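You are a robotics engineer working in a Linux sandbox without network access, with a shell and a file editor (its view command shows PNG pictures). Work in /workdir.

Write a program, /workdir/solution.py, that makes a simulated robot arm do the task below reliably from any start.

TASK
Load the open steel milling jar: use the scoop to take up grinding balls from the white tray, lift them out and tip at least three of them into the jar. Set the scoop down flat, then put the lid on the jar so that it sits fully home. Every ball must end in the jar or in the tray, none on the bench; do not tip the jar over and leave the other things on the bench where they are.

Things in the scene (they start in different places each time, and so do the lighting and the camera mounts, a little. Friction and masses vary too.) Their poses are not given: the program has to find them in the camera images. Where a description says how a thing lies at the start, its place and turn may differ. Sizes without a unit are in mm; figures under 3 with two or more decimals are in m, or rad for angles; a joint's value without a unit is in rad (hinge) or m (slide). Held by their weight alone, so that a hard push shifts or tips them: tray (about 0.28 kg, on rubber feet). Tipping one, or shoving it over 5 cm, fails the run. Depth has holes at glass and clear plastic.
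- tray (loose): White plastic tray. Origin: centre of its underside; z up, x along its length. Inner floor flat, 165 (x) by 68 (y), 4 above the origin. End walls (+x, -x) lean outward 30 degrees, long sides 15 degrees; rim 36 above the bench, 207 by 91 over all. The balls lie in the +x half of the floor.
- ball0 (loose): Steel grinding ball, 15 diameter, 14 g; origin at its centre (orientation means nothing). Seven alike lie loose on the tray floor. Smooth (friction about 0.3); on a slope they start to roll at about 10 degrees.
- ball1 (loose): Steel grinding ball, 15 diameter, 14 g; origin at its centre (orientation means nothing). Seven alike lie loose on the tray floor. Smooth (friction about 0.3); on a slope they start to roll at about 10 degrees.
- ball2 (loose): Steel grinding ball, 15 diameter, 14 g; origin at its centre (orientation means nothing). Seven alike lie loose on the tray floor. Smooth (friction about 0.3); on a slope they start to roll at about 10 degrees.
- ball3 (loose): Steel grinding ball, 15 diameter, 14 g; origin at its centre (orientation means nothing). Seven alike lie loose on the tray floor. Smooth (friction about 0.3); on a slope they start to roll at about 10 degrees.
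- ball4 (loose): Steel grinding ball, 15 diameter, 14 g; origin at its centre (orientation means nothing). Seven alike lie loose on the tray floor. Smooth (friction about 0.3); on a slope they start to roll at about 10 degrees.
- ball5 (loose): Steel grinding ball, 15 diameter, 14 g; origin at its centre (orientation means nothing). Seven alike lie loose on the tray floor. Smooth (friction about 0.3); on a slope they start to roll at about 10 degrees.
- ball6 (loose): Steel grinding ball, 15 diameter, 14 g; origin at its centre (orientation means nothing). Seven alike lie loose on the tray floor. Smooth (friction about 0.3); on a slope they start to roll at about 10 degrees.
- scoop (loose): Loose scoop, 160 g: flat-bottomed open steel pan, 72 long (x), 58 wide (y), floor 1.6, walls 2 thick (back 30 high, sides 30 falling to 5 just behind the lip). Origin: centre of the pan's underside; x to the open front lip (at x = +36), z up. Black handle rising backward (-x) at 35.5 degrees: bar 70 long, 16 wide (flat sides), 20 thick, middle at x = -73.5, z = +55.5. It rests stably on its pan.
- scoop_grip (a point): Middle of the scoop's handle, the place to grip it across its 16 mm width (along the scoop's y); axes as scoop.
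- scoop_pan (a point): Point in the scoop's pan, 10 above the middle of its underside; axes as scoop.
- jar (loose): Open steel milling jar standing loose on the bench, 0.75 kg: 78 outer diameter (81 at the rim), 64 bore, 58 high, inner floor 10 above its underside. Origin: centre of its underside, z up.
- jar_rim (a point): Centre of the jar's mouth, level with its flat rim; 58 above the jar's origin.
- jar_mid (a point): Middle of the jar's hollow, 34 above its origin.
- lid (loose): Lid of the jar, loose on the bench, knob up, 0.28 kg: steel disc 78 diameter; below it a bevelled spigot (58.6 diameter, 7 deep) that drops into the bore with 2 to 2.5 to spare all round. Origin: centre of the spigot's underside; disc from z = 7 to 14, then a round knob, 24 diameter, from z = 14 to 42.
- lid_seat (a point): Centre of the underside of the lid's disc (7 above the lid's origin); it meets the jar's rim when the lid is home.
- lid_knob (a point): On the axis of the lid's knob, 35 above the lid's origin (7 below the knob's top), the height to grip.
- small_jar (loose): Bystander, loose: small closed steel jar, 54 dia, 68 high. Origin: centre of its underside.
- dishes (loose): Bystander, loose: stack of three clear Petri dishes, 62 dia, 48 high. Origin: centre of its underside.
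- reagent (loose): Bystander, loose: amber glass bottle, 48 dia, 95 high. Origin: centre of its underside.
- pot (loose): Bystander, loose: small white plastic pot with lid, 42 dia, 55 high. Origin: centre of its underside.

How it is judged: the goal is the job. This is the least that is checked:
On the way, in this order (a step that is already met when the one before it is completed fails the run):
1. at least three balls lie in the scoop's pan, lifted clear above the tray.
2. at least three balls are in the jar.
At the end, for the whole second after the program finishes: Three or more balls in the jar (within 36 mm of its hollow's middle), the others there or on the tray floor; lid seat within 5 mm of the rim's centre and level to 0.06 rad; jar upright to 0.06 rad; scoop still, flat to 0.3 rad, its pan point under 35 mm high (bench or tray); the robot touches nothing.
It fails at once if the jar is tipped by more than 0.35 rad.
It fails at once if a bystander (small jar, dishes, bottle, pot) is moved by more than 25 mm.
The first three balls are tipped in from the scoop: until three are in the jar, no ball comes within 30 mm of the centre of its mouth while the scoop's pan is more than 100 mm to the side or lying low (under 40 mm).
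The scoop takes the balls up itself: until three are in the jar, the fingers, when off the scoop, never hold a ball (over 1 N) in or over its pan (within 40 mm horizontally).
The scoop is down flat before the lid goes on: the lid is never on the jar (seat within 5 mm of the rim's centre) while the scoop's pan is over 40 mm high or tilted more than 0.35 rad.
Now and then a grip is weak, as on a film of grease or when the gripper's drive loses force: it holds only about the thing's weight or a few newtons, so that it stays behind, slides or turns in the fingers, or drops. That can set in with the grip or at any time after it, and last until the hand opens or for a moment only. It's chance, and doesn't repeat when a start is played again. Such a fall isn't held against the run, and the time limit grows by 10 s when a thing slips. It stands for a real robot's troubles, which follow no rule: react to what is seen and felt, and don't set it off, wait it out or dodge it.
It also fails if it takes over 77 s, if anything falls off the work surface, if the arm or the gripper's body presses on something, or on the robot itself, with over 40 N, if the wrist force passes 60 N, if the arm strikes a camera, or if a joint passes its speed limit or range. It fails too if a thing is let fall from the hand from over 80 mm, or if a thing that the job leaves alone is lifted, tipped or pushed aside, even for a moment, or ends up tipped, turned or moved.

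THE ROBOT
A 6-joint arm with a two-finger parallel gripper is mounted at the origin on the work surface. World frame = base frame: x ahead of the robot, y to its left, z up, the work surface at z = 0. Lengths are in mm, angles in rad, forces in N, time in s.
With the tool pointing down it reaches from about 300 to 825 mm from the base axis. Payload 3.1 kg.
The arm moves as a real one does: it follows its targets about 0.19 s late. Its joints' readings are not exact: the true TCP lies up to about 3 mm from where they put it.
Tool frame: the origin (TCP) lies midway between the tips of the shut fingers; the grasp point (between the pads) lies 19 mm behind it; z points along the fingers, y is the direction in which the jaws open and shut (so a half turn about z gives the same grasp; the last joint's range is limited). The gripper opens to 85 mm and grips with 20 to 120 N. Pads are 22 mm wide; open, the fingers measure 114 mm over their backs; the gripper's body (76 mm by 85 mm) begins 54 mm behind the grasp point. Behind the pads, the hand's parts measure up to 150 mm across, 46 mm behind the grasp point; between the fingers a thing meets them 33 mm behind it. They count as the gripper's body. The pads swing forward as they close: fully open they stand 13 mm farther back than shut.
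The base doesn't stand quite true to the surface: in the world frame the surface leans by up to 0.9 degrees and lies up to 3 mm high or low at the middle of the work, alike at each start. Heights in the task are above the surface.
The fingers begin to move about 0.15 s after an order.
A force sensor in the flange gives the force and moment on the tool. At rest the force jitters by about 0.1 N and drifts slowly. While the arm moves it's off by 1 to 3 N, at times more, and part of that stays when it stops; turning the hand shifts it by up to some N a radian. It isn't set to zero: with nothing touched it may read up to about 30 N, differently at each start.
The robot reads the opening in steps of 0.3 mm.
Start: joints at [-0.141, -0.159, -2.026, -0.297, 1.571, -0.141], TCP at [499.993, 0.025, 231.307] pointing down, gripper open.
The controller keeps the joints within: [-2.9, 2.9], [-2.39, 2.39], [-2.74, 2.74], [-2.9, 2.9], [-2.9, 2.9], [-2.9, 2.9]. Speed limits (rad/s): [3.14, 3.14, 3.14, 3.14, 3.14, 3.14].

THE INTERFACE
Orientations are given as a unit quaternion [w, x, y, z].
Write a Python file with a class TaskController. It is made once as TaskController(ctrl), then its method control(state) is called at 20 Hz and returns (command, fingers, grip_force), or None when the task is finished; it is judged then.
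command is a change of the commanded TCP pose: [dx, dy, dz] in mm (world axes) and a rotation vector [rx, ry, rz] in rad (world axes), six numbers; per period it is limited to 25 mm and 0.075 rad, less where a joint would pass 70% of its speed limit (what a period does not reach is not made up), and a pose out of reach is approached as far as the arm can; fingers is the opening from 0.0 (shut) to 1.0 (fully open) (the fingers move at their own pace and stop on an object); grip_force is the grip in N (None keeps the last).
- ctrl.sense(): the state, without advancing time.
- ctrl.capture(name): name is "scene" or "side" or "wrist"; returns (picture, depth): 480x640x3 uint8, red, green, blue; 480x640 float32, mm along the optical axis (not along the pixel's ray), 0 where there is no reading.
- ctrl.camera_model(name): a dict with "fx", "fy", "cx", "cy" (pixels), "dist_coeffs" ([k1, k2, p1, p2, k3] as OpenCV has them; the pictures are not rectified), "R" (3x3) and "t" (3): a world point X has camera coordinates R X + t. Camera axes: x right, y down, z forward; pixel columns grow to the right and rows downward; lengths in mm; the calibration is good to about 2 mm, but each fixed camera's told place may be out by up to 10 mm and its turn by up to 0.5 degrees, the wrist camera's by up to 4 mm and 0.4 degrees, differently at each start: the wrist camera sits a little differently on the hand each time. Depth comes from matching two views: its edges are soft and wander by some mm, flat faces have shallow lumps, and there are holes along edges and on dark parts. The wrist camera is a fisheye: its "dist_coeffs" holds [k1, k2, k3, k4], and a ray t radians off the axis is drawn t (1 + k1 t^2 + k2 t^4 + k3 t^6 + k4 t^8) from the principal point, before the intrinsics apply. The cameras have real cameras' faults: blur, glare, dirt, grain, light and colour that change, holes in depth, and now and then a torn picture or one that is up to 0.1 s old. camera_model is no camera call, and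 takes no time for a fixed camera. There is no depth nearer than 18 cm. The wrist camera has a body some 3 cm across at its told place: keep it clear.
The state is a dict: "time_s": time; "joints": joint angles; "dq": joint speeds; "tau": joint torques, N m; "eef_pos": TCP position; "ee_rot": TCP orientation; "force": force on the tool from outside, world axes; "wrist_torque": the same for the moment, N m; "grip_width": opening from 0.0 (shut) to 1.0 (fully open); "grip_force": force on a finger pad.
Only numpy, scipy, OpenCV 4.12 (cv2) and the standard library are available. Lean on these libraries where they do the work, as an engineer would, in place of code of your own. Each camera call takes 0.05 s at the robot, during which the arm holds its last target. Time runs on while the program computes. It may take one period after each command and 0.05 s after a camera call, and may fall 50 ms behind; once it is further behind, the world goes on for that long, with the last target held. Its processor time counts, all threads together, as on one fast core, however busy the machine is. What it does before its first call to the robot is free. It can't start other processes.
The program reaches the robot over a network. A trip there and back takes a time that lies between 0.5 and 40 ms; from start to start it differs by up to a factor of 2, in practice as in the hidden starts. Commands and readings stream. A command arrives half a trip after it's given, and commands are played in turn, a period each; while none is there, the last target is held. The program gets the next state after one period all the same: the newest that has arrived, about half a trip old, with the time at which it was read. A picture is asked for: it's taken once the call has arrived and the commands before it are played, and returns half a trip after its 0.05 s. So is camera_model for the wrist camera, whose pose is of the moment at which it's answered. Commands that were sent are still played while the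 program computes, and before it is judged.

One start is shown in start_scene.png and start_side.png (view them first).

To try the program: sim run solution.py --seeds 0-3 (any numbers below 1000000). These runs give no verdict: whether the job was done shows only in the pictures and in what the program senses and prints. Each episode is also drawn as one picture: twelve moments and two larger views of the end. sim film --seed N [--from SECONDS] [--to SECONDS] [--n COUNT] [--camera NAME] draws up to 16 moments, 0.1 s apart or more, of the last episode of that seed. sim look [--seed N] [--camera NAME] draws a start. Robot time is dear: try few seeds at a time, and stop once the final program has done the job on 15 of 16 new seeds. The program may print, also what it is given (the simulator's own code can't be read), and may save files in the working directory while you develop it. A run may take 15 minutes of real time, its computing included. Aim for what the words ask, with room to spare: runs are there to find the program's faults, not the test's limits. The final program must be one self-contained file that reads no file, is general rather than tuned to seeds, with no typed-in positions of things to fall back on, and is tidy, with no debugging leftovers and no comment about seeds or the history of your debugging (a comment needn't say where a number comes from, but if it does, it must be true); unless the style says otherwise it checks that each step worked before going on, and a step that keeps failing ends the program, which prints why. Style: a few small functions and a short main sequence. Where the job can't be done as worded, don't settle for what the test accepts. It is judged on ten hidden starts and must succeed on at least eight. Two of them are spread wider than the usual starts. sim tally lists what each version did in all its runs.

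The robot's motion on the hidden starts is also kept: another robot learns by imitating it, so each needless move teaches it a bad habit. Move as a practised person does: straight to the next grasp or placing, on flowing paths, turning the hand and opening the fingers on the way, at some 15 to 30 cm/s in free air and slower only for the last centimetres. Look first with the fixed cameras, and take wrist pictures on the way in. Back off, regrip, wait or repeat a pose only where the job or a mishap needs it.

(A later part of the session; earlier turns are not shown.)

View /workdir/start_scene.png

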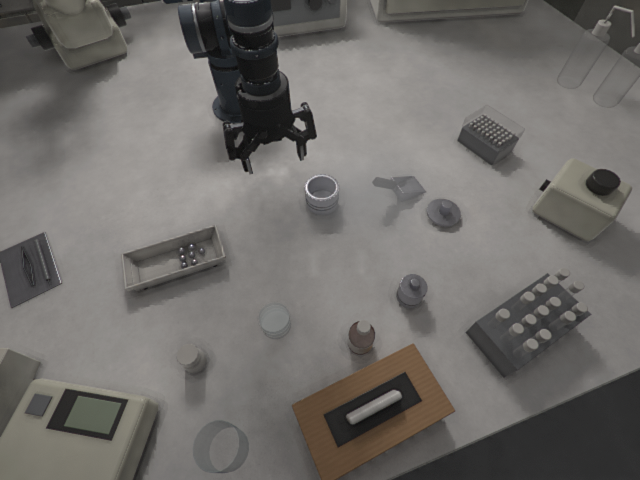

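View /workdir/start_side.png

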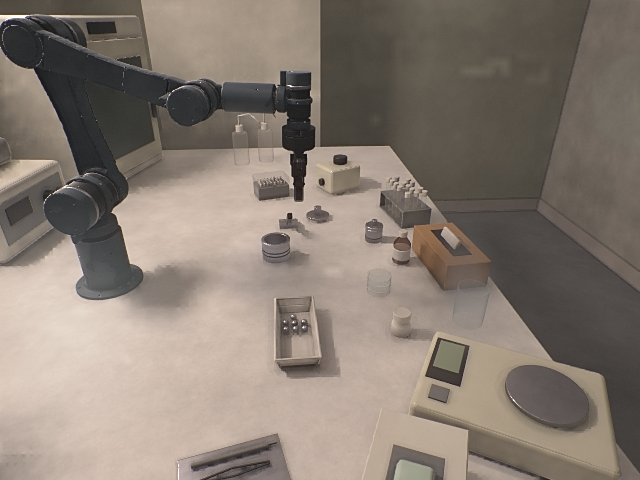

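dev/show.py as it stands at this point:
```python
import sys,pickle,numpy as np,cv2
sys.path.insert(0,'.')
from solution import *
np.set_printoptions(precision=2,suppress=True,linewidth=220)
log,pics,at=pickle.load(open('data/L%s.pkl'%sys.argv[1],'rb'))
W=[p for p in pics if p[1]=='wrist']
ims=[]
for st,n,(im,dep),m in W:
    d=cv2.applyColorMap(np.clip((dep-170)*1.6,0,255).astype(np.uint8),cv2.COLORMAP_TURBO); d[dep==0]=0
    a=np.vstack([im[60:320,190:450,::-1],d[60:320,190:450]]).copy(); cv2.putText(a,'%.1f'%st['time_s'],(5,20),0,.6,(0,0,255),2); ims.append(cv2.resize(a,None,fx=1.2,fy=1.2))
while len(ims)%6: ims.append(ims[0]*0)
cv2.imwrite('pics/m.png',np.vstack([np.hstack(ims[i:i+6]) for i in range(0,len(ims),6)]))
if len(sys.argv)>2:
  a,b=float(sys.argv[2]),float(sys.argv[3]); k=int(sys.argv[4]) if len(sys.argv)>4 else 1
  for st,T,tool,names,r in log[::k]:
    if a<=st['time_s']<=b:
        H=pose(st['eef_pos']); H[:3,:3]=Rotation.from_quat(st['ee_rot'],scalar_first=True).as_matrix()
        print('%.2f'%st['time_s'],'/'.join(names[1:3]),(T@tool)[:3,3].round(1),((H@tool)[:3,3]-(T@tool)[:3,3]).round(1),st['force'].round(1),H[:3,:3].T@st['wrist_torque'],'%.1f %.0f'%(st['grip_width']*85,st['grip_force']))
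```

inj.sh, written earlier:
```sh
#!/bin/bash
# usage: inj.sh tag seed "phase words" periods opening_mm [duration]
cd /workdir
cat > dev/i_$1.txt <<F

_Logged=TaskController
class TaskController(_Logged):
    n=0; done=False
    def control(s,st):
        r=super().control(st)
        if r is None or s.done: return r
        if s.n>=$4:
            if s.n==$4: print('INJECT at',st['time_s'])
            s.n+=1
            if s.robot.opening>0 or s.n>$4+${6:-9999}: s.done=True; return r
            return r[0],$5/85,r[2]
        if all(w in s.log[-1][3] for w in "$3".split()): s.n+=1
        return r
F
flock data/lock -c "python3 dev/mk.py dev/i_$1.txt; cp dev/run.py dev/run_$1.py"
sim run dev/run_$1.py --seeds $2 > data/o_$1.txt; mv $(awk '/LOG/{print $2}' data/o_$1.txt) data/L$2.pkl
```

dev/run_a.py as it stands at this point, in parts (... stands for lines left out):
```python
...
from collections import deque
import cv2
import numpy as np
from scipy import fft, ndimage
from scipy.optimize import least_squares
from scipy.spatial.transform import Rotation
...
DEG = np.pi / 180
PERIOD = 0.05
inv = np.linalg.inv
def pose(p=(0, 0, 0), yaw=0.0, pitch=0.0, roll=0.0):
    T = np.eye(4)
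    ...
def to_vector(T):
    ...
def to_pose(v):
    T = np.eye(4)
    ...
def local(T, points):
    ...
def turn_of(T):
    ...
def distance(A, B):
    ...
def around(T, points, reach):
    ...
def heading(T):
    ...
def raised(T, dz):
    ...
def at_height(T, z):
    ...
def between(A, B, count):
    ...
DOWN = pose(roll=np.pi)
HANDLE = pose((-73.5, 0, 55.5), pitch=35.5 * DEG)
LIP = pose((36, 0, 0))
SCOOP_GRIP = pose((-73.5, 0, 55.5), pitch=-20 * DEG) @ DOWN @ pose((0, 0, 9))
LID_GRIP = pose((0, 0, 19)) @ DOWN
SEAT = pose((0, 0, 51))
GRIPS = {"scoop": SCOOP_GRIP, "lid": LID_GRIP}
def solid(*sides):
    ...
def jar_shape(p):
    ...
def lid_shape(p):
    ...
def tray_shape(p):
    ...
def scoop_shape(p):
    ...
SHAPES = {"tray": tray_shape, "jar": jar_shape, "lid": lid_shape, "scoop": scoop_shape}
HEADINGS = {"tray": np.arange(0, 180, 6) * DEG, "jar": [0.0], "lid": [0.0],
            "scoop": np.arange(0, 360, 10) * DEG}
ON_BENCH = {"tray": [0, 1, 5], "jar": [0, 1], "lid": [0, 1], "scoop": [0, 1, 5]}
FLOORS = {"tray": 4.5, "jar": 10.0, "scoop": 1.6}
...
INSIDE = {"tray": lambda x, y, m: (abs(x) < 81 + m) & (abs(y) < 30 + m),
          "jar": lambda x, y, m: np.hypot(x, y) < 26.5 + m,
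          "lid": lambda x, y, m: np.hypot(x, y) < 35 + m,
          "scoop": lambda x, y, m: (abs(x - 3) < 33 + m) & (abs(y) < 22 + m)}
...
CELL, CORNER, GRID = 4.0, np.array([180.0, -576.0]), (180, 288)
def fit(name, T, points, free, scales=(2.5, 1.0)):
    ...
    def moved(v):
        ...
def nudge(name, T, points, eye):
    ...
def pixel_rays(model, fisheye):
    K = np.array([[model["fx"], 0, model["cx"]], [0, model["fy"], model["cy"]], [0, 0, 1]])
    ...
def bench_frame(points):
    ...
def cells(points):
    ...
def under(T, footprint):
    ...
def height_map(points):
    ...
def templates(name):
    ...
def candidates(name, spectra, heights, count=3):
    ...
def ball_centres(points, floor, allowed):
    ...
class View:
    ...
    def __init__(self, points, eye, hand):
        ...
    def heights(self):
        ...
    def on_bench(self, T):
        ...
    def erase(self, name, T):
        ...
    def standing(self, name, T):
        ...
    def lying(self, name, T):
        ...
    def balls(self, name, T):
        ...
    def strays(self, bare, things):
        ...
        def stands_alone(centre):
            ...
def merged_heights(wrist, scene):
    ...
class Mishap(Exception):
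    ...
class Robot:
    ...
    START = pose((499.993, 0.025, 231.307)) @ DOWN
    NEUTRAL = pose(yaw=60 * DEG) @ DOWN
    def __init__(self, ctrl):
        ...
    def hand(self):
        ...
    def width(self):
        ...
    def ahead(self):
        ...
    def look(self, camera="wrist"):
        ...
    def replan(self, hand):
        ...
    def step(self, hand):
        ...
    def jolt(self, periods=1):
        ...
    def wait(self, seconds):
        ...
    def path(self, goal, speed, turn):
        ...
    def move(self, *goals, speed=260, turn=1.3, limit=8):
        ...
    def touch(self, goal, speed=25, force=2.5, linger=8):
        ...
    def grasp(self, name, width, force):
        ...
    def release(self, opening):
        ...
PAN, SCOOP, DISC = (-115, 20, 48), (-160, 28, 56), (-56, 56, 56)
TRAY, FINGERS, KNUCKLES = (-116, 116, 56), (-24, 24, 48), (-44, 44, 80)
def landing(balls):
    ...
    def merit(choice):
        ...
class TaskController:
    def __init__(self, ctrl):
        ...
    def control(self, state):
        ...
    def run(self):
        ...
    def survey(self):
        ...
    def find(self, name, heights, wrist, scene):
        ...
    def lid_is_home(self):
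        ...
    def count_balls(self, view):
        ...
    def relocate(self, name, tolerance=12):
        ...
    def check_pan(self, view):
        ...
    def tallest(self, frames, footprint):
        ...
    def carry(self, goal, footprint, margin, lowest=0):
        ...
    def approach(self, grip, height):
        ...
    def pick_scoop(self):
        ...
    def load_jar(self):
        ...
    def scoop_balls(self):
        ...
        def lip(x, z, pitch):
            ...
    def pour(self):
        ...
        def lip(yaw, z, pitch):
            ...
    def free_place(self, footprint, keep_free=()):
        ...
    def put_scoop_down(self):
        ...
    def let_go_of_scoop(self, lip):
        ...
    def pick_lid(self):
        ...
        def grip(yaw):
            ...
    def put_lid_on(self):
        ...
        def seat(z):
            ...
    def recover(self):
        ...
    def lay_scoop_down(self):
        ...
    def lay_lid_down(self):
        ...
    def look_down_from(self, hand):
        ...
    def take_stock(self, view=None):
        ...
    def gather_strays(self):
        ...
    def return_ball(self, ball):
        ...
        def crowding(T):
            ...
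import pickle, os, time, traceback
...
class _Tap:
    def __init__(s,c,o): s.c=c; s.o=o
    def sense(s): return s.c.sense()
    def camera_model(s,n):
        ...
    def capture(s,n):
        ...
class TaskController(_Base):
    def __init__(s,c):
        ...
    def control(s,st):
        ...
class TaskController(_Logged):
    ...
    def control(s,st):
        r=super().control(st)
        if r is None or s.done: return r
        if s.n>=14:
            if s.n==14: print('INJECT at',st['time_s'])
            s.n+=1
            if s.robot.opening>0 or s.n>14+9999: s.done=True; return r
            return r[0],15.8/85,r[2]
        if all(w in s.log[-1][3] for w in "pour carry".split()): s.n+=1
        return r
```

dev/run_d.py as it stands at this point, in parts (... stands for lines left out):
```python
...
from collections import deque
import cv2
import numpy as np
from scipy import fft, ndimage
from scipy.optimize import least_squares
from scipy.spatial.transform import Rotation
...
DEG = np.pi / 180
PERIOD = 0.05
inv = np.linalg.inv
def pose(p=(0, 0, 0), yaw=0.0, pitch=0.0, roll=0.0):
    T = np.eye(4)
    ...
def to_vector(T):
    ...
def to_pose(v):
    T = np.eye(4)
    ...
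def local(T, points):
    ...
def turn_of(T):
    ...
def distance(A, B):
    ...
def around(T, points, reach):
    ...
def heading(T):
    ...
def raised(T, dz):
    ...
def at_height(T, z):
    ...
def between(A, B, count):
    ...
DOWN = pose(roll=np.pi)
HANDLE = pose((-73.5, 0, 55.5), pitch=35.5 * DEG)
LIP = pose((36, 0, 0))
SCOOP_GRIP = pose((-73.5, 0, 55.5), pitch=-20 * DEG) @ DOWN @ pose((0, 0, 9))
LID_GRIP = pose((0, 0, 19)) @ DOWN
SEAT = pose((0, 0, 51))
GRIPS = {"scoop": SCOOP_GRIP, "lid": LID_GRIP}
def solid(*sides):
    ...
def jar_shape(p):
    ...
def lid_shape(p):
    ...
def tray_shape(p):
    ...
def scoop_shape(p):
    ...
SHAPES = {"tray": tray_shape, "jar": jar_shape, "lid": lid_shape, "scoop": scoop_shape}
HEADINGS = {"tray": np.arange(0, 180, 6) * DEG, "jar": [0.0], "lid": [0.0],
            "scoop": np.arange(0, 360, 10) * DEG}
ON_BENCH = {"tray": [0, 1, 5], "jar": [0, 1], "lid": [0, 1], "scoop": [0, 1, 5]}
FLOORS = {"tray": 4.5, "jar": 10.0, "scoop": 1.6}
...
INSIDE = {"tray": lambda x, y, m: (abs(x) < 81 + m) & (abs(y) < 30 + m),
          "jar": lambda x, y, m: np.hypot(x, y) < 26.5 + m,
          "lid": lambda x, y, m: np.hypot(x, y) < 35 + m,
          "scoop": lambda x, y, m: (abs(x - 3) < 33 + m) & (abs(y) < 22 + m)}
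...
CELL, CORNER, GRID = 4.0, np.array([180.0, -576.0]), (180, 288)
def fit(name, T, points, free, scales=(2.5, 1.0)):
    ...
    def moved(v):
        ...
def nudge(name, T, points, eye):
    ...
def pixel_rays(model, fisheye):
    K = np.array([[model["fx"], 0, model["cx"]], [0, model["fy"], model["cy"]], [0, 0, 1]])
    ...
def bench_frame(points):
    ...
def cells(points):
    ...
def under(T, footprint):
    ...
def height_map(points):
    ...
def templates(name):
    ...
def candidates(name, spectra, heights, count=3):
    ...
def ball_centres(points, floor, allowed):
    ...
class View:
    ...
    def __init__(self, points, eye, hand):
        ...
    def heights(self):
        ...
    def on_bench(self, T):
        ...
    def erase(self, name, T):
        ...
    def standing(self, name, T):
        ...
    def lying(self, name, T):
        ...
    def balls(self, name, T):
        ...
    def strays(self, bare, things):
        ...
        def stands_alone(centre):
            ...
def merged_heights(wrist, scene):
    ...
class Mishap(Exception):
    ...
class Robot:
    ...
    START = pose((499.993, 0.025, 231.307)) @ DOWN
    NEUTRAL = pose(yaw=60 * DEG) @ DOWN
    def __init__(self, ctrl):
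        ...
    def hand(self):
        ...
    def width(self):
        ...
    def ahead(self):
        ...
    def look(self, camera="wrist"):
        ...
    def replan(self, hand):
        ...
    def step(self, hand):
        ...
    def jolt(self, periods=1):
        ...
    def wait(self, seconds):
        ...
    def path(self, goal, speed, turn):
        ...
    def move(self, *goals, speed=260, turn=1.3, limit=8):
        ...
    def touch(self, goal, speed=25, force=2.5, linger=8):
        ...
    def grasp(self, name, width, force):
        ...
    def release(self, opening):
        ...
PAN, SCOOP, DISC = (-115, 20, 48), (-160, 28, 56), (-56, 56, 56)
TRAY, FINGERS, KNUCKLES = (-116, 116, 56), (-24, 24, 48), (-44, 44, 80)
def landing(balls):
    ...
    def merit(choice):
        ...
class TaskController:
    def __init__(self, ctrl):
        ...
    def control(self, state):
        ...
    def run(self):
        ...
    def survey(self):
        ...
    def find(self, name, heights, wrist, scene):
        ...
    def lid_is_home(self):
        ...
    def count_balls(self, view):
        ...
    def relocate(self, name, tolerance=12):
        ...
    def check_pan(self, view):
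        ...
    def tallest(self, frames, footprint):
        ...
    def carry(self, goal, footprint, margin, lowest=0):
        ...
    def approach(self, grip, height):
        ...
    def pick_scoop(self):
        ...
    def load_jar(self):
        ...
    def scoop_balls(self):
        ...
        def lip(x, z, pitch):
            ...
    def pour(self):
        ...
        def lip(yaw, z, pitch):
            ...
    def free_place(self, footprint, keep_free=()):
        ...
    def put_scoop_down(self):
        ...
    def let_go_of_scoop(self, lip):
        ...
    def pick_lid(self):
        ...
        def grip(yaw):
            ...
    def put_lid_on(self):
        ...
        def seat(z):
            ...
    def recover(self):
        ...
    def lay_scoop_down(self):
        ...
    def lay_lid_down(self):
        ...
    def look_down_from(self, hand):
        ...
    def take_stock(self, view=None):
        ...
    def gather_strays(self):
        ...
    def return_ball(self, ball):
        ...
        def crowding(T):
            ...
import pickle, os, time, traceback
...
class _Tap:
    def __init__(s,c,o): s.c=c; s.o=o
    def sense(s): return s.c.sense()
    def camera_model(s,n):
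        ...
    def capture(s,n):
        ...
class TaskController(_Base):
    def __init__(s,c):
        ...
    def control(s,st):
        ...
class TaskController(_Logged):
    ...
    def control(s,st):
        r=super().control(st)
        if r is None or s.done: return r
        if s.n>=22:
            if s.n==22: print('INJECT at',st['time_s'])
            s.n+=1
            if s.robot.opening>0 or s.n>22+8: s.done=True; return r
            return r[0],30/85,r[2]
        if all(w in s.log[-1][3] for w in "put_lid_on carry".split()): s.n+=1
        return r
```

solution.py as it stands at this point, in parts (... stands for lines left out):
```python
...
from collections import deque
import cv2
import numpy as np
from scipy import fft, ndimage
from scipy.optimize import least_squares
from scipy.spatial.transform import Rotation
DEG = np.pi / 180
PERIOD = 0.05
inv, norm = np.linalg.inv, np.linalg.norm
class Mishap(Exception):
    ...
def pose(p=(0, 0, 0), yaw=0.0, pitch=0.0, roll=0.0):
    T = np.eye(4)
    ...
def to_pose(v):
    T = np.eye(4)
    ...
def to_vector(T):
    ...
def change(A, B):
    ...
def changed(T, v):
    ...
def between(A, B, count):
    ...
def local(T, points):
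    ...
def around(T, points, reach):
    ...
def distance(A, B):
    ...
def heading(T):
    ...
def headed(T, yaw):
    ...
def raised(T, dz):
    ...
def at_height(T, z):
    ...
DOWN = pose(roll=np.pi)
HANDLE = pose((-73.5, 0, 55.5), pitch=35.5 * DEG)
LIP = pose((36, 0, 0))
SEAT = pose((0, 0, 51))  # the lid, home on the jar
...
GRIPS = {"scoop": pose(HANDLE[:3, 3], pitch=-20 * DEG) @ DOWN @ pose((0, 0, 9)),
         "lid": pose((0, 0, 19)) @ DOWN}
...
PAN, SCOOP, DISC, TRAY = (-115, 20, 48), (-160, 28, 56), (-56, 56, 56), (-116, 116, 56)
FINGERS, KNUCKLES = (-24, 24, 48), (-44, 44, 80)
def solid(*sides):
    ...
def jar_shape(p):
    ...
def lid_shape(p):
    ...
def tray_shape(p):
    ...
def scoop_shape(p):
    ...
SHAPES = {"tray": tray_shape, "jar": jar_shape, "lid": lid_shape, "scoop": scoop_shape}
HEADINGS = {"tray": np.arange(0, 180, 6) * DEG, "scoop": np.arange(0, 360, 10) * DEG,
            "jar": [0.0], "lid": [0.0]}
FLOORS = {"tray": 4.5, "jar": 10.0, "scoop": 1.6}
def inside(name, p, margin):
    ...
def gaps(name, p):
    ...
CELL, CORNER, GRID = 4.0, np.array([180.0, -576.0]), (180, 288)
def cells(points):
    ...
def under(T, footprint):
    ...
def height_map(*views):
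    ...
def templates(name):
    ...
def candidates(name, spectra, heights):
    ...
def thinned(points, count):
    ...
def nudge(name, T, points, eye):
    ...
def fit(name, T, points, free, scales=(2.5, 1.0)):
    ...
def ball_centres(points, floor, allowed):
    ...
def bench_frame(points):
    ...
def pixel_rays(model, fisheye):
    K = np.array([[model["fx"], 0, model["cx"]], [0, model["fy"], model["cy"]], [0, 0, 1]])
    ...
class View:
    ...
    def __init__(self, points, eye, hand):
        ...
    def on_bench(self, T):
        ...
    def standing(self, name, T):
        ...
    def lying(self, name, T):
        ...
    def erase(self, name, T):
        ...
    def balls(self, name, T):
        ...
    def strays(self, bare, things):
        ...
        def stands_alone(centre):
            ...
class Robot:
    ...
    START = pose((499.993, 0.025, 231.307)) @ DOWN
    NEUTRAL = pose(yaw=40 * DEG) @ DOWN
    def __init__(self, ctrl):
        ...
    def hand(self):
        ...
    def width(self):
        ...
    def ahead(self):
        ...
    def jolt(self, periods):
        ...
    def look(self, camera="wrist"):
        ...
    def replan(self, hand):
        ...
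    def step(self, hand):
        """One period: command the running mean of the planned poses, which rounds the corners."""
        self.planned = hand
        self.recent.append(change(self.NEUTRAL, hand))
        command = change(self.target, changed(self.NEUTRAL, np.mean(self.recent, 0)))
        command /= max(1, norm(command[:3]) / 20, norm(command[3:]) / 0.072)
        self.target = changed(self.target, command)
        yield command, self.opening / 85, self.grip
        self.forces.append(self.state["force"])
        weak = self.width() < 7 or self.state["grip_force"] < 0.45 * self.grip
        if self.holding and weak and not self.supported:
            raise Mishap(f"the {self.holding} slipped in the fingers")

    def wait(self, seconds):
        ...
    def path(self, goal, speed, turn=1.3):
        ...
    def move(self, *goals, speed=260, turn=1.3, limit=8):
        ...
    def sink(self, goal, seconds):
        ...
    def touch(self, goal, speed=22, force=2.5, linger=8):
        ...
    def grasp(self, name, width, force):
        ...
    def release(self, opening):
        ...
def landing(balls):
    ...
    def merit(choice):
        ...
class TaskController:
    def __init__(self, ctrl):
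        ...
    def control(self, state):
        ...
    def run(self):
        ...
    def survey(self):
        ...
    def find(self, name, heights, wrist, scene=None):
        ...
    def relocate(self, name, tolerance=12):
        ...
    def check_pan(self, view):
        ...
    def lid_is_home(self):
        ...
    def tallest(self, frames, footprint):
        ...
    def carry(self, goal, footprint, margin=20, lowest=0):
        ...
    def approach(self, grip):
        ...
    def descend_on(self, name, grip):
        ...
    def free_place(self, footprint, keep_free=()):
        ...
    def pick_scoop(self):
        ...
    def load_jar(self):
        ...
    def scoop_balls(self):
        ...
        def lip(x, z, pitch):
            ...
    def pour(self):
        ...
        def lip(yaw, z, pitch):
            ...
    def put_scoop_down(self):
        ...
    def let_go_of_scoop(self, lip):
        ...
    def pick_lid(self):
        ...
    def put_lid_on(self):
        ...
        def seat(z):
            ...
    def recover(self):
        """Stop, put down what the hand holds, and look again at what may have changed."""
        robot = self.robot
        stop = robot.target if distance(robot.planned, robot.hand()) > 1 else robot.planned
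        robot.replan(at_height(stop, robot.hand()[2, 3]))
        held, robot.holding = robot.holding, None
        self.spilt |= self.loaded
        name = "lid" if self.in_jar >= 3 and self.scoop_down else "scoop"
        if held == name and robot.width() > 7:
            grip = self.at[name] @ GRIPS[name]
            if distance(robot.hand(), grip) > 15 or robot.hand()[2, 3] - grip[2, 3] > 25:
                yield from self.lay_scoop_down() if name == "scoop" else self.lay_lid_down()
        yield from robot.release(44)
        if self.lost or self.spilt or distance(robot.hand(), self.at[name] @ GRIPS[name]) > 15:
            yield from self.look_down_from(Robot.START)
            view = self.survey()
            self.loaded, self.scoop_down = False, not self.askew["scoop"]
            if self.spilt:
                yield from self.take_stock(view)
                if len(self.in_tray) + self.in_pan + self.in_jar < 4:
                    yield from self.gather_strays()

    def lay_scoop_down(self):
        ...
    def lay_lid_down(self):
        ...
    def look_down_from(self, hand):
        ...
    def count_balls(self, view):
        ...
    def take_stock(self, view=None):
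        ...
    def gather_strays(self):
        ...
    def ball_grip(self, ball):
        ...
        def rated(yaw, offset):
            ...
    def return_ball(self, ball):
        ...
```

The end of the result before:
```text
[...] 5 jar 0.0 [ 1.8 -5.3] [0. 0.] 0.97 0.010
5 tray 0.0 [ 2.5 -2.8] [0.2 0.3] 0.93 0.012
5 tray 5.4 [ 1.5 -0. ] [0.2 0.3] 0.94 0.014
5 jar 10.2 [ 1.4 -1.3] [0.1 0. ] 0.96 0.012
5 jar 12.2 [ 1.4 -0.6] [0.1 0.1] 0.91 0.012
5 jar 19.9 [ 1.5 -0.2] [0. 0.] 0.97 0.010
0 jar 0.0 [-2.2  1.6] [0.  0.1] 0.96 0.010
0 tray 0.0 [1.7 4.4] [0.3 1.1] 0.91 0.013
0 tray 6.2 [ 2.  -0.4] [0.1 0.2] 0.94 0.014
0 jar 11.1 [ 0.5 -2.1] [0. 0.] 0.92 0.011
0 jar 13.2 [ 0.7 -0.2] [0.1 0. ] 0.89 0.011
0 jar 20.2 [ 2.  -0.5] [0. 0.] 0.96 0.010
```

```bash
cd /workdir; python3 - <<'E'
s=open('solution.py').read()
def rep(a,b):
    global s
    assert s.count(a)==1,(s.count(a),a); s=s.replace(a,b)
rep('''        stop = robot.target if distance(robot.planned, robot.hand()) > 1 else robot.planned
        robot.replan(at_height(stop, robot.hand()[2, 3]))
''','')
rep('''            raise Mishap(f"the {self.holding} slipped in the fingers")''','''            self.replan(at_height(self.target, self.hand()[2, 3]))
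            raise Mishap(f"the {self.holding} slipped in the fingers")''')
rep('"""Stop, put down what','"""Put down what')
open('solution.py','w').write(s)
E
dev/inj.sh a 10 "pour carry" 14 15.8 & dev/inj.sh b 11 "pour carry" 14 22 8 & dev/inj.sh c 16 "pour" 40 15.8 & dev/inj.sh d 15 "put_lid_on carry" 20 30 8 & wait; cat data/o_[abcd].txt
```

```text
seed 10: ran (71.71 s, 0.38 s of it while the program computed)
  peaks (forces smoothed over 0.04 s; joint_speed as a share of its limit): {'wrist_N': 33.25, 'joint_speed': 0.55}
  printed:
    INJECT at 10.8583
    At 11.1 s the scoop slipped in the fingers.
    At 12.7 s the hand ran into something.
      found lid False [412.76 413.29  -1.99  -0.    -0.    -0.  ]
      found scoop False [ 543.37 -117.94    0.79   -0.01    0.      1.39]
      count 1 0 0 [[530.0, 65.0, 8.0], [543.0, 46.0, 8.0], [566.0, 36.0, 8.0], [576.0, 26.0, 8.0], [590.0, 34.0, 8.0], [599.0, 22.0, 8.0]]
      count 7 0 0 []
    Done: 5 balls counted into the jar, lid home.
     scoop[2, -4, -2] tray[-1, -7, -1] pan0 pan6 scoop[0, -5, -1] tray[-1, -7, 0] pan0 pan5 jar[2, -4, -2] pan5 jar[0, 0, 2] pan0 pan0 lid[2, -3, 0] jar[1, 0, 0]
    lid off [ 0.38  0.48  0.01 -0.   -0.  ]
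    LOG /workdir/data/r32706.pkl
seed 10 drawn, picture: /workdir/pics/film_50_10.png
1 run
seed 11: ran (32.45 s, 0.32 s of it while the program computed)
  peaks (forces smoothed over 0.04 s; joint_speed as a share of its limit): {'wrist_N': 7.55, 'joint_speed': 0.56}
  printed:
    INJECT at 10.675
    At 10.9 s the scoop slipped in the fingers.
      found lid False [620.92 269.4   -3.67  -0.01  -0.    -0.  ]
      found scoop False [ 451.19 -105.83    1.06   -0.01    0.01    1.18]
      count 1 0 5 []
      count 1 0 6 []
    Done: 6 balls counted into the jar, lid home.
     scoop[7, 1, 2] tray[2, -1, -3] pan0 pan5 scoop[2, -3, -2] jar[2, -2, -2] pan4 jar[0, 0, 2] pan0 pan0 lid[3, -3, 2] jar[1, 1, 0]
    lid off [ 0.61 -0.18  0.23 -0.    0.  ]
    LOG /workdir/data/r32695.pkl
seed 11 drawn, picture: /workdir/pics/film_47_11.png
1 run
seed 16: ran (28.99 s, 0.38 s of it while the program computed)
  peaks (forces smoothed over 0.04 s; joint_speed as a share of its limit): {'wrist_N': 9.03, 'joint_speed': 0.44}
  printed:
    INJECT at 12.5667
    At 13.9 s the scoop turned in the fingers.
      found lid False [582.94 347.11   0.14  -0.01  -0.    -0.  ]
      found scoop False [467.58  86.32   2.6   -0.01   0.01   1.49]
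      count 2 5 0 []
    Done: 5 balls counted into the jar, lid home.
     scoop[4, -2, 0] tray[1, -5, -2] pan0 pan5 jar[2, -4, -2] pan5 jar[0, 3, 2] lid[0, 1, 1] jar[0, 1, 0]
    lid off [ 1.38 -0.35  0.08  0.    0.  ]
    LOG /workdir/data/r32696.pkl
seed 16 drawn, picture: /workdir/pics/film_48_16.png
1 run
seed 15: ran (31.82 s, 0.23 s of it while the program computed)
  peaks (forces smoothed over 0.04 s; joint_speed as a share of its limit): {'wrist_N': 7.46, 'joint_speed': 0.35}
  printed:
    INJECT at 20.7083
    At 20.9 s the lid slipped in the fingers.
      found lid False [545.45 318.56   1.21  -0.01   0.     0.  ]
    Done: 3 balls counted into the jar, lid home.
     scoop[-2, -5, 0] tray[-2, -5, 0] pan0 pan3 jar[-2, -5, -1] pan3 jar[1, 2, 1] pan0 pan0 lid[0, -4, 0] lid[0, 0, 0] jar[0, 0, 1]
    lid off [-0.54  0.05  0.17  0.    0.  ]
    LOG /workdir/data/r32699.pkl
seed 15 drawn, picture: /workdir/pics/film_49_15.png
1 run
```

View /workdir/pics/film_50_10.png

```bash
cd /workdir; python3 dev/show.py 10 11 13.2 2; python3 dev/show.py 15 6.4 10.4 2; sim film --seed 15 --from 7.4 --to 10 --n 12 --camera wrist
```

View /workdir/pics/m.png

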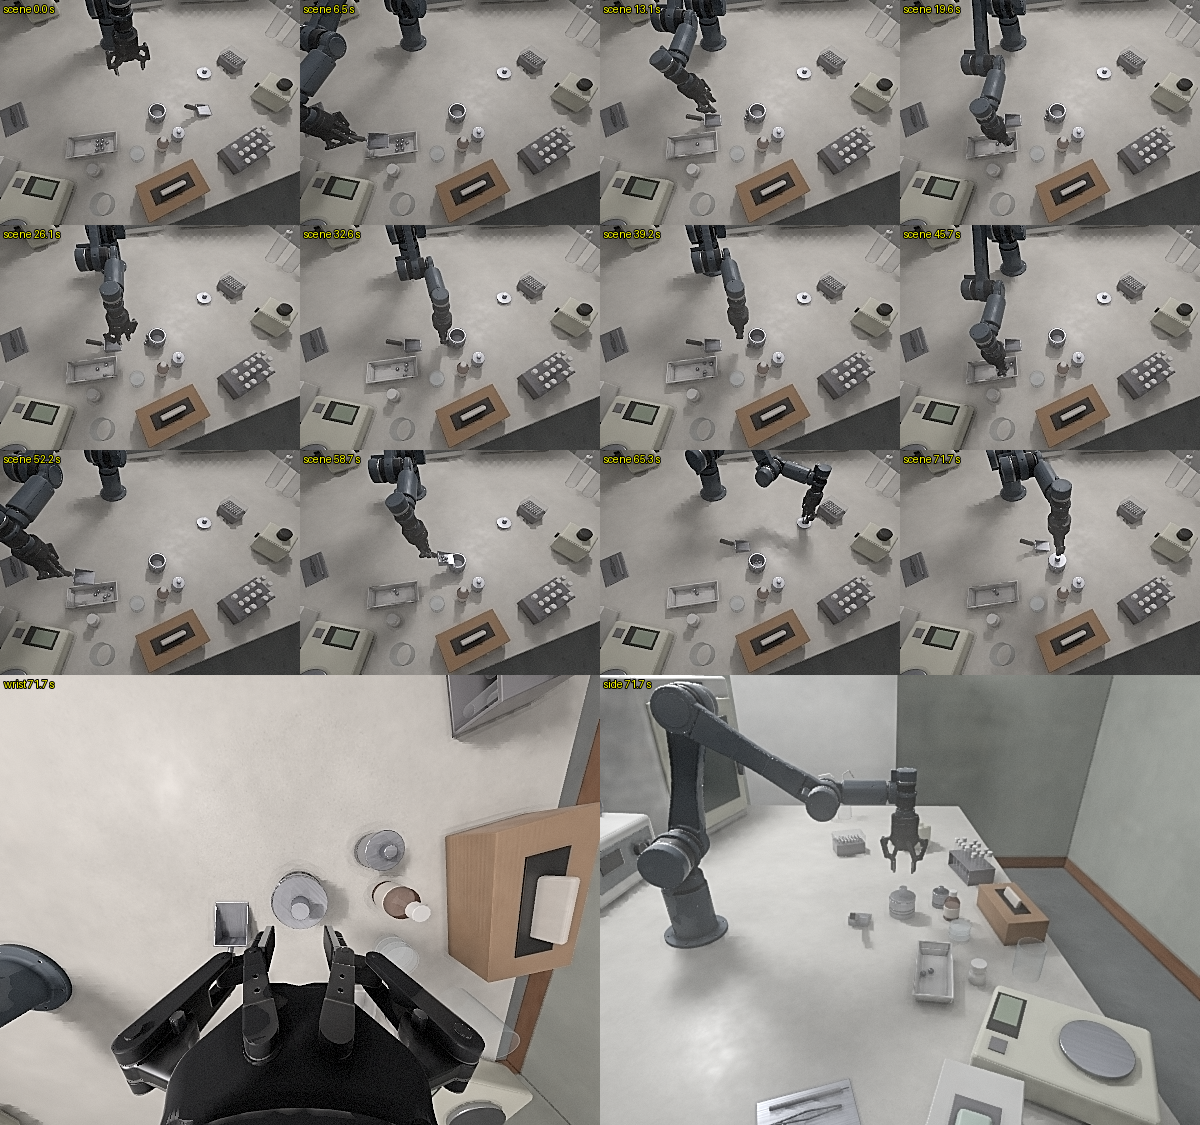

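```text
11.06 recover/lay_scoop_down [597.5   6.6  99. ] [ 14.2 -47.3  -2. ] [ 3.1 11.4  3.9] [ 0.24 -0.87 -0.42] 15.7 8
11.16 recover/lay_scoop_down [597.5   6.6 107.6] [  7.3 -22.5 -10.1] [ 3.2 11.9  3.8] [ 0.16 -0.82 -0.4 ] 15.7 7
11.26 recover/lay_scoop_down [594.3   8.8 118. ] [  6.1  -5.4 -16.9] [ 4.  14.9  2.8] [ 0.11 -0.77 -0.38] 15.7 7
11.36 recover/lay_scoop_down [587.   13.9 128.3] [ 13.  -12.7 -19.1] [ 4.1 10.7  4.1] [ 0.06 -0.94 -0.39] 15.7 8
11.46 recover/lay_scoop_down [578.5  19.3 131.6] [ 18.2 -16.2 -13. ] [ 4.4 11.8  3.5] [ 0.06 -0.73 -0.4 ] 15.7 8
11.56 recover/lay_scoop_down [571.   23.8 127.3] [ 19.8 -15.8   0.4] [ 3.9 10.3  5.2] [ 0.01 -0.76 -0.4 ] 15.7 8
11.66 recover/lay_scoop_down [567.7  25.8 120.5] [ 14.5 -11.2  10.9] [ 3.7 11.5  4.6] [ 0.08 -0.65 -0.4 ] 15.7 8
11.76 recover/lay_scoop_down [567.7  25.8 111.7] [ 8.2 -5.5 18.9] [ 3.1 10.9  5.9] [ 0.04 -0.65 -0.39] 15.7 8
11.86 recover/lay_scoop_down [567.7  25.9 102.9] [ 4.3  1.9 22.4] [ 4.1 14.1  6.7] [-0.02 -0.25 -0.39] 15.7 8
11.96 recover/lay_scoop_down [567.6  25.9  94.2] [ 1.8 -0.6 22.9] [ 3.1 10.5  4.5] [ 0.12 -0.69 -0.38] 15.7 8
12.06 recover/lay_scoop_down [567.6  26.   85.4] [ 1.9 -2.1 24. ] [ 3.8 10.7  5.4] [-0.02 -0.63 -0.39] 15.7 8
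12.16 recover/lay_scoop_down [567.3  24.4  77.7] [ 1.2  0.  21.3] [ 4.2 10.5  5.1] [-0.01 -0.61 -0.38] 15.7 8
12.26 recover/lay_scoop_down [566.6  20.5  71.5] [ 1.4  4.1 17.9] [ 3.9 10.5  5. ] [-0.02 -0.6  -0.38] 15.7 8
12.36 recover/lay_scoop_down [565.6  14.5  66.7] [ 2.1 10.1 14.3] [ 4.4 10.3  4.9] [-0.01 -0.62 -0.39] 15.7 8
12.46 recover/lay_scoop_down [564.2   6.8  62.9] [ 2.8 17.  11.5] [-3.   8.4 18.2] [ 0.7   0.04 -0.36] 15.7 10
12.56 recover/lay_scoop_down [563.   -0.6  59. ] [ 8.  21.4 15.9] [-0.6 13.8 28.4] [ 0.98  1.2  -0.19] 15.7 15
12.66 recover/release [550.6 -97.5 116.2] [1.9 3.6 3.5] [-2.2 13.7 39.6] [ 1.71  1.91 -0.12] 16.0 25
12.76 recover/release [552.5 -93.9 119.7] [ 0.8 -8.2 -1.1] [-0.4  8.  34.2] [ 1.25  1.06 -0.17] 16.0 26
12.86 recover/look_down_from [552.5 -93.9 124.1] [ -5.3 -10.4 -12.6] [-0.  11.  -1.7] [ 0.27 -0.81 -0.38] 21.7 0
12.96 recover/look_down_from [551.5 -92.2 131.6] [ -1.3  -5.9 -15.9] [ 3.9 10.5  8.6] [-0.01 -0.51 -0.38] 36.5 0
13.06 recover/look_down_from [549.2 -88.1 141.3] [  0.2  -5.6 -23.4] [ 4.2 11.3  6.1] [-0.02 -0.52 -0.39] 43.9 0
13.16 recover/look_down_from [545.7 -81.7 151.9] [  4.1 -10.2 -25.3] [ 3.4 11.1  5.4] [ 0.   -0.56 -0.38] 43.9 0
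6.44 load_jar/scoop_balls [ 467.8 -209.5   71.9] [ 0.4  9.3 18.5] [-4.9 -2.6  2.5] [-0.02 -0.23 -0.13] 14.8 70
6.54 load_jar/scoop_balls [ 467.8 -209.5   62.5] [ 1.1  2.6 21.9] [-4.3 -1.9  2. ] [-0.   -0.18 -0.12] 14.8 70
6.64 load_jar/scoop_balls [ 467.8 -209.5   53.3] [ 2.5 -1.  24.2] [-4.2 -2.6  2.4] [-0.07 -0.18 -0.13] 14.8 70
6.79 load_jar/scoop_balls [ 467.6 -210.    44.7] [ 1.1  0.3 18.3] [-4.6 -1.7  1.9] [-0.01 -0.18 -0.12] 14.8 70
6.89 load_jar/scoop_balls [ 467.3 -210.8   36.8] [ 1.4  0.8 18.9] [-4.4 -2.1  2.9] [-0.01 -0.16 -0.12] 14.8 70
6.99 load_jar/scoop_balls [ 466.7 -212.1   29.5] [ 1.3  1.9 17.7] [-4.5 -2.   2.5] [-0.   -0.16 -0.12] 14.8 70
7.09 load_jar/scoop_balls [ 466.2 -213.3   22.8] [ 1.3  2.4 16.5] [-3.9 -1.7  2.1] [-0.   -0.18 -0.12] 14.8 70
7.19 load_jar/scoop_balls [ 465.9 -214.2   17.5] [ 1.1  2.3 14.3] [-3.8 -2.4  2.1] [-0.01 -0.17 -0.12] 14.8 70
7.29 load_jar/scoop_balls [ 465.7 -214.7   13.5] [ 0.8  1.7 11.5] [-4.6 -2.5  2.6] [-0.01 -0.17 -0.12] 14.8 70
7.39 load_jar/scoop_balls [ 465.6 -214.9   11. ] [0.4 1.  8.4] [-4.3 -2.5  2.3] [-0.   -0.16 -0.13] 14.8 70
7.49 load_jar/scoop_balls [ 465.6 -214.9    8.9] [0.2 0.4 6.3] [-4.2 -2.2  2.4] [-0.   -0.16 -0.12] 14.8 70
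7.59 load_jar/scoop_balls [ 465.6 -214.9    6.7] [0.1 0.2 5.5] [-4.2 -2.2  2.3] [-0.   -0.17 -0.12] 14.8 70
7.69 load_jar/scoop_balls [ 465.6 -215.     4.6] [0.1 0.1 5.2] [-4.5 -2.1  2.5] [-0.   -0.16 -0.12] 14.8 70
7.79 load_jar/scoop_balls [ 465.8 -214.4    8.9] [ 0.3 -0.9 -0.8] [-5.5 -2.2  6.6] [ 0.24  0.42 -0.22] 14.8 70
7.89 load_jar/scoop_balls [ 466.5 -211.4    8.8] [ 0.7 -3.9 -1.2] [-5.5 -3.2  9. ] [ 0.28  0.55 -0.21] 14.8 70
7.99 load_jar/scoop_balls [ 467.7 -205.9    8.7] [-0.5 -9.3 -1.1] [-5.2 -4.   9.3] [ 0.08  0.42 -0.15] 14.8 70
8.09 load_jar/scoop_balls [ 469.6 -197.9    8.6] [ -2.1 -14.9  -1.1] [-4.8 -4.2  9.4] [-0.11  0.42 -0.09] 14.8 70
8.19 load_jar/scoop_balls [ 471.5 -189.4    8.4] [ -3.9 -18.7  -1.1] [-4.8 -4.5 10.6] [-0.09  0.55 -0.12] 14.8 70
8.29 load_jar/scoop_balls [ 473.5 -180.9    8.3] [ -4.5 -20.8  -1. ] [-5.  -4.3 10.5] [-0.08  0.54 -0.13] 14.8 70
8.39 load_jar/scoop_balls [ 475.5 -172.3    8.1] [ -4.8 -21.7  -0.9] [-5.2 -4.7 10.4] [-0.09  0.58 -0.15] 14.8 70
8.49 load_jar/scoop_balls [ 477.4 -163.8    8. ] [ -4.8 -22.   -0.8] [-4.5 -4.5 10.7] [-0.08  0.53 -0.13] 14.8 70
8.59 load_jar/scoop_balls [ 479.3 -155.6    7.9] [ -4.6 -21.7  -0.8] [-5.1 -4.  10. ] [-0.09  0.58 -0.14] 14.8 70
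8.69 load_jar/scoop_balls [ 480.9 -148.6    7.7] [ -4.2 -20.1  -0.8] [-5.1 -4.1 10.7] [-0.1   0.59 -0.15] 14.8 70
8.79 load_jar/scoop_balls [ 482.3 -142.9    7.6] [ -3.6 -17.7  -0.7] [-4.6 -4.4 10.6] [-0.09  0.62 -0.14] 14.8 70
8.89 load_jar/scoop_balls [ 483.3 -138.4    7.6] [ -2.9 -15.1  -0.7] [-5.3 -4.4 10.9] [-0.11  0.6  -0.14] 14.8 70
8.99 load_jar/scoop_balls [ 484.2 -134.4    7.8] [ -2.4 -13.2  -0.9] [-4.9 -4.8 10.8] [-0.1   0.53 -0.13] 14.8 70
9.09 load_jar/scoop_balls [ 485. -131.    9.] [ -2.  -11.6  -2.2] [-4.5 -4.2 10.7] [-0.1   0.54 -0.14] 14.8 71
9.19 load_jar/scoop_balls [ 485.6 -128.2   11.2] [ -1.6 -10.4  -4.2] [-5.2 -4.5  9.8] [ 0.01  0.33 -0.15] 14.8 70
9.29 load_jar/scoop_balls [ 485.8 -127.5   14.3] [-1.6 -8.7 -7. ] [-4.6 -5.8  8.8] [-0.26  0.06 -0.09] 14.8 70
9.39 load_jar/scoop_balls [ 485.5 -128.9   17.3] [-2.5  0.1 -9.3] [-3.5 -3.9  4.8] [-0.39 -0.22 -0.09] 14.8 70
9.49 load_jar/scoop_balls [ 484.7 -132.1   19.9] [-2.1  5.6 -8.9] [-4.9 -2.4  1.4] [ 0.08 -0.48 -0.13] 14.8 70
9.59 load_jar/scoop_balls [ 483.6 -136.9   22.4] [-0.3  9.7 -7.7] [-4.4 -1.8  1.1] [-0.02 -0.44 -0.1 ] 14.8 70
9.69 load_jar/scoop_balls [ 482.6 -141.3   25.4] [ 0.  11.5 -8.2] [-4.5 -1.7  1.1] [ 0.01 -0.51 -0.11] 14.8 70
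9.79 load_jar/scoop_balls [ 481.8 -144.4   30.8] [ -0.   10.7 -11. ] [-4.1 -2.6  1.7] [-0.   -0.54 -0.11] 14.8 70
9.89 load_jar/scoop_balls [ 481.4 -146.2   38.7] [ -0.6   8.5 -15.5] [-3.8 -2.1  1.6] [-0.   -0.51 -0.09] 14.8 70
9.99 load_jar/scoop_balls [ 481.3 -146.7   49. ] [ -1.2   5.8 -20.8] [-3.9 -2.   2.1] [ 0.01 -0.56 -0.09] 14.5 71
10.09 load_jar/scoop_balls [ 481.2 -146.9   59.9] [ -1.5   3.9 -25. ] [-3.8 -2.   3.1] [-0.06 -0.56 -0.08] 14.5 71
10.19 load_jar/scoop_balls [ 481.1 -147.1   70.8] [ -2.8   4.1 -29.3] [-4.2 -2.1  0.7] [ 0.03 -0.62 -0.08] 14.5 71
10.35 load_jar/pour [ 482.3 -145.9   81.5] [ -3.5   1.8 -24.2] [-4.2 -2.4  1.7] [-0.03 -0.59 -0.09] 14.5 71
picture: /workdir/pics/part_2_15.png
```

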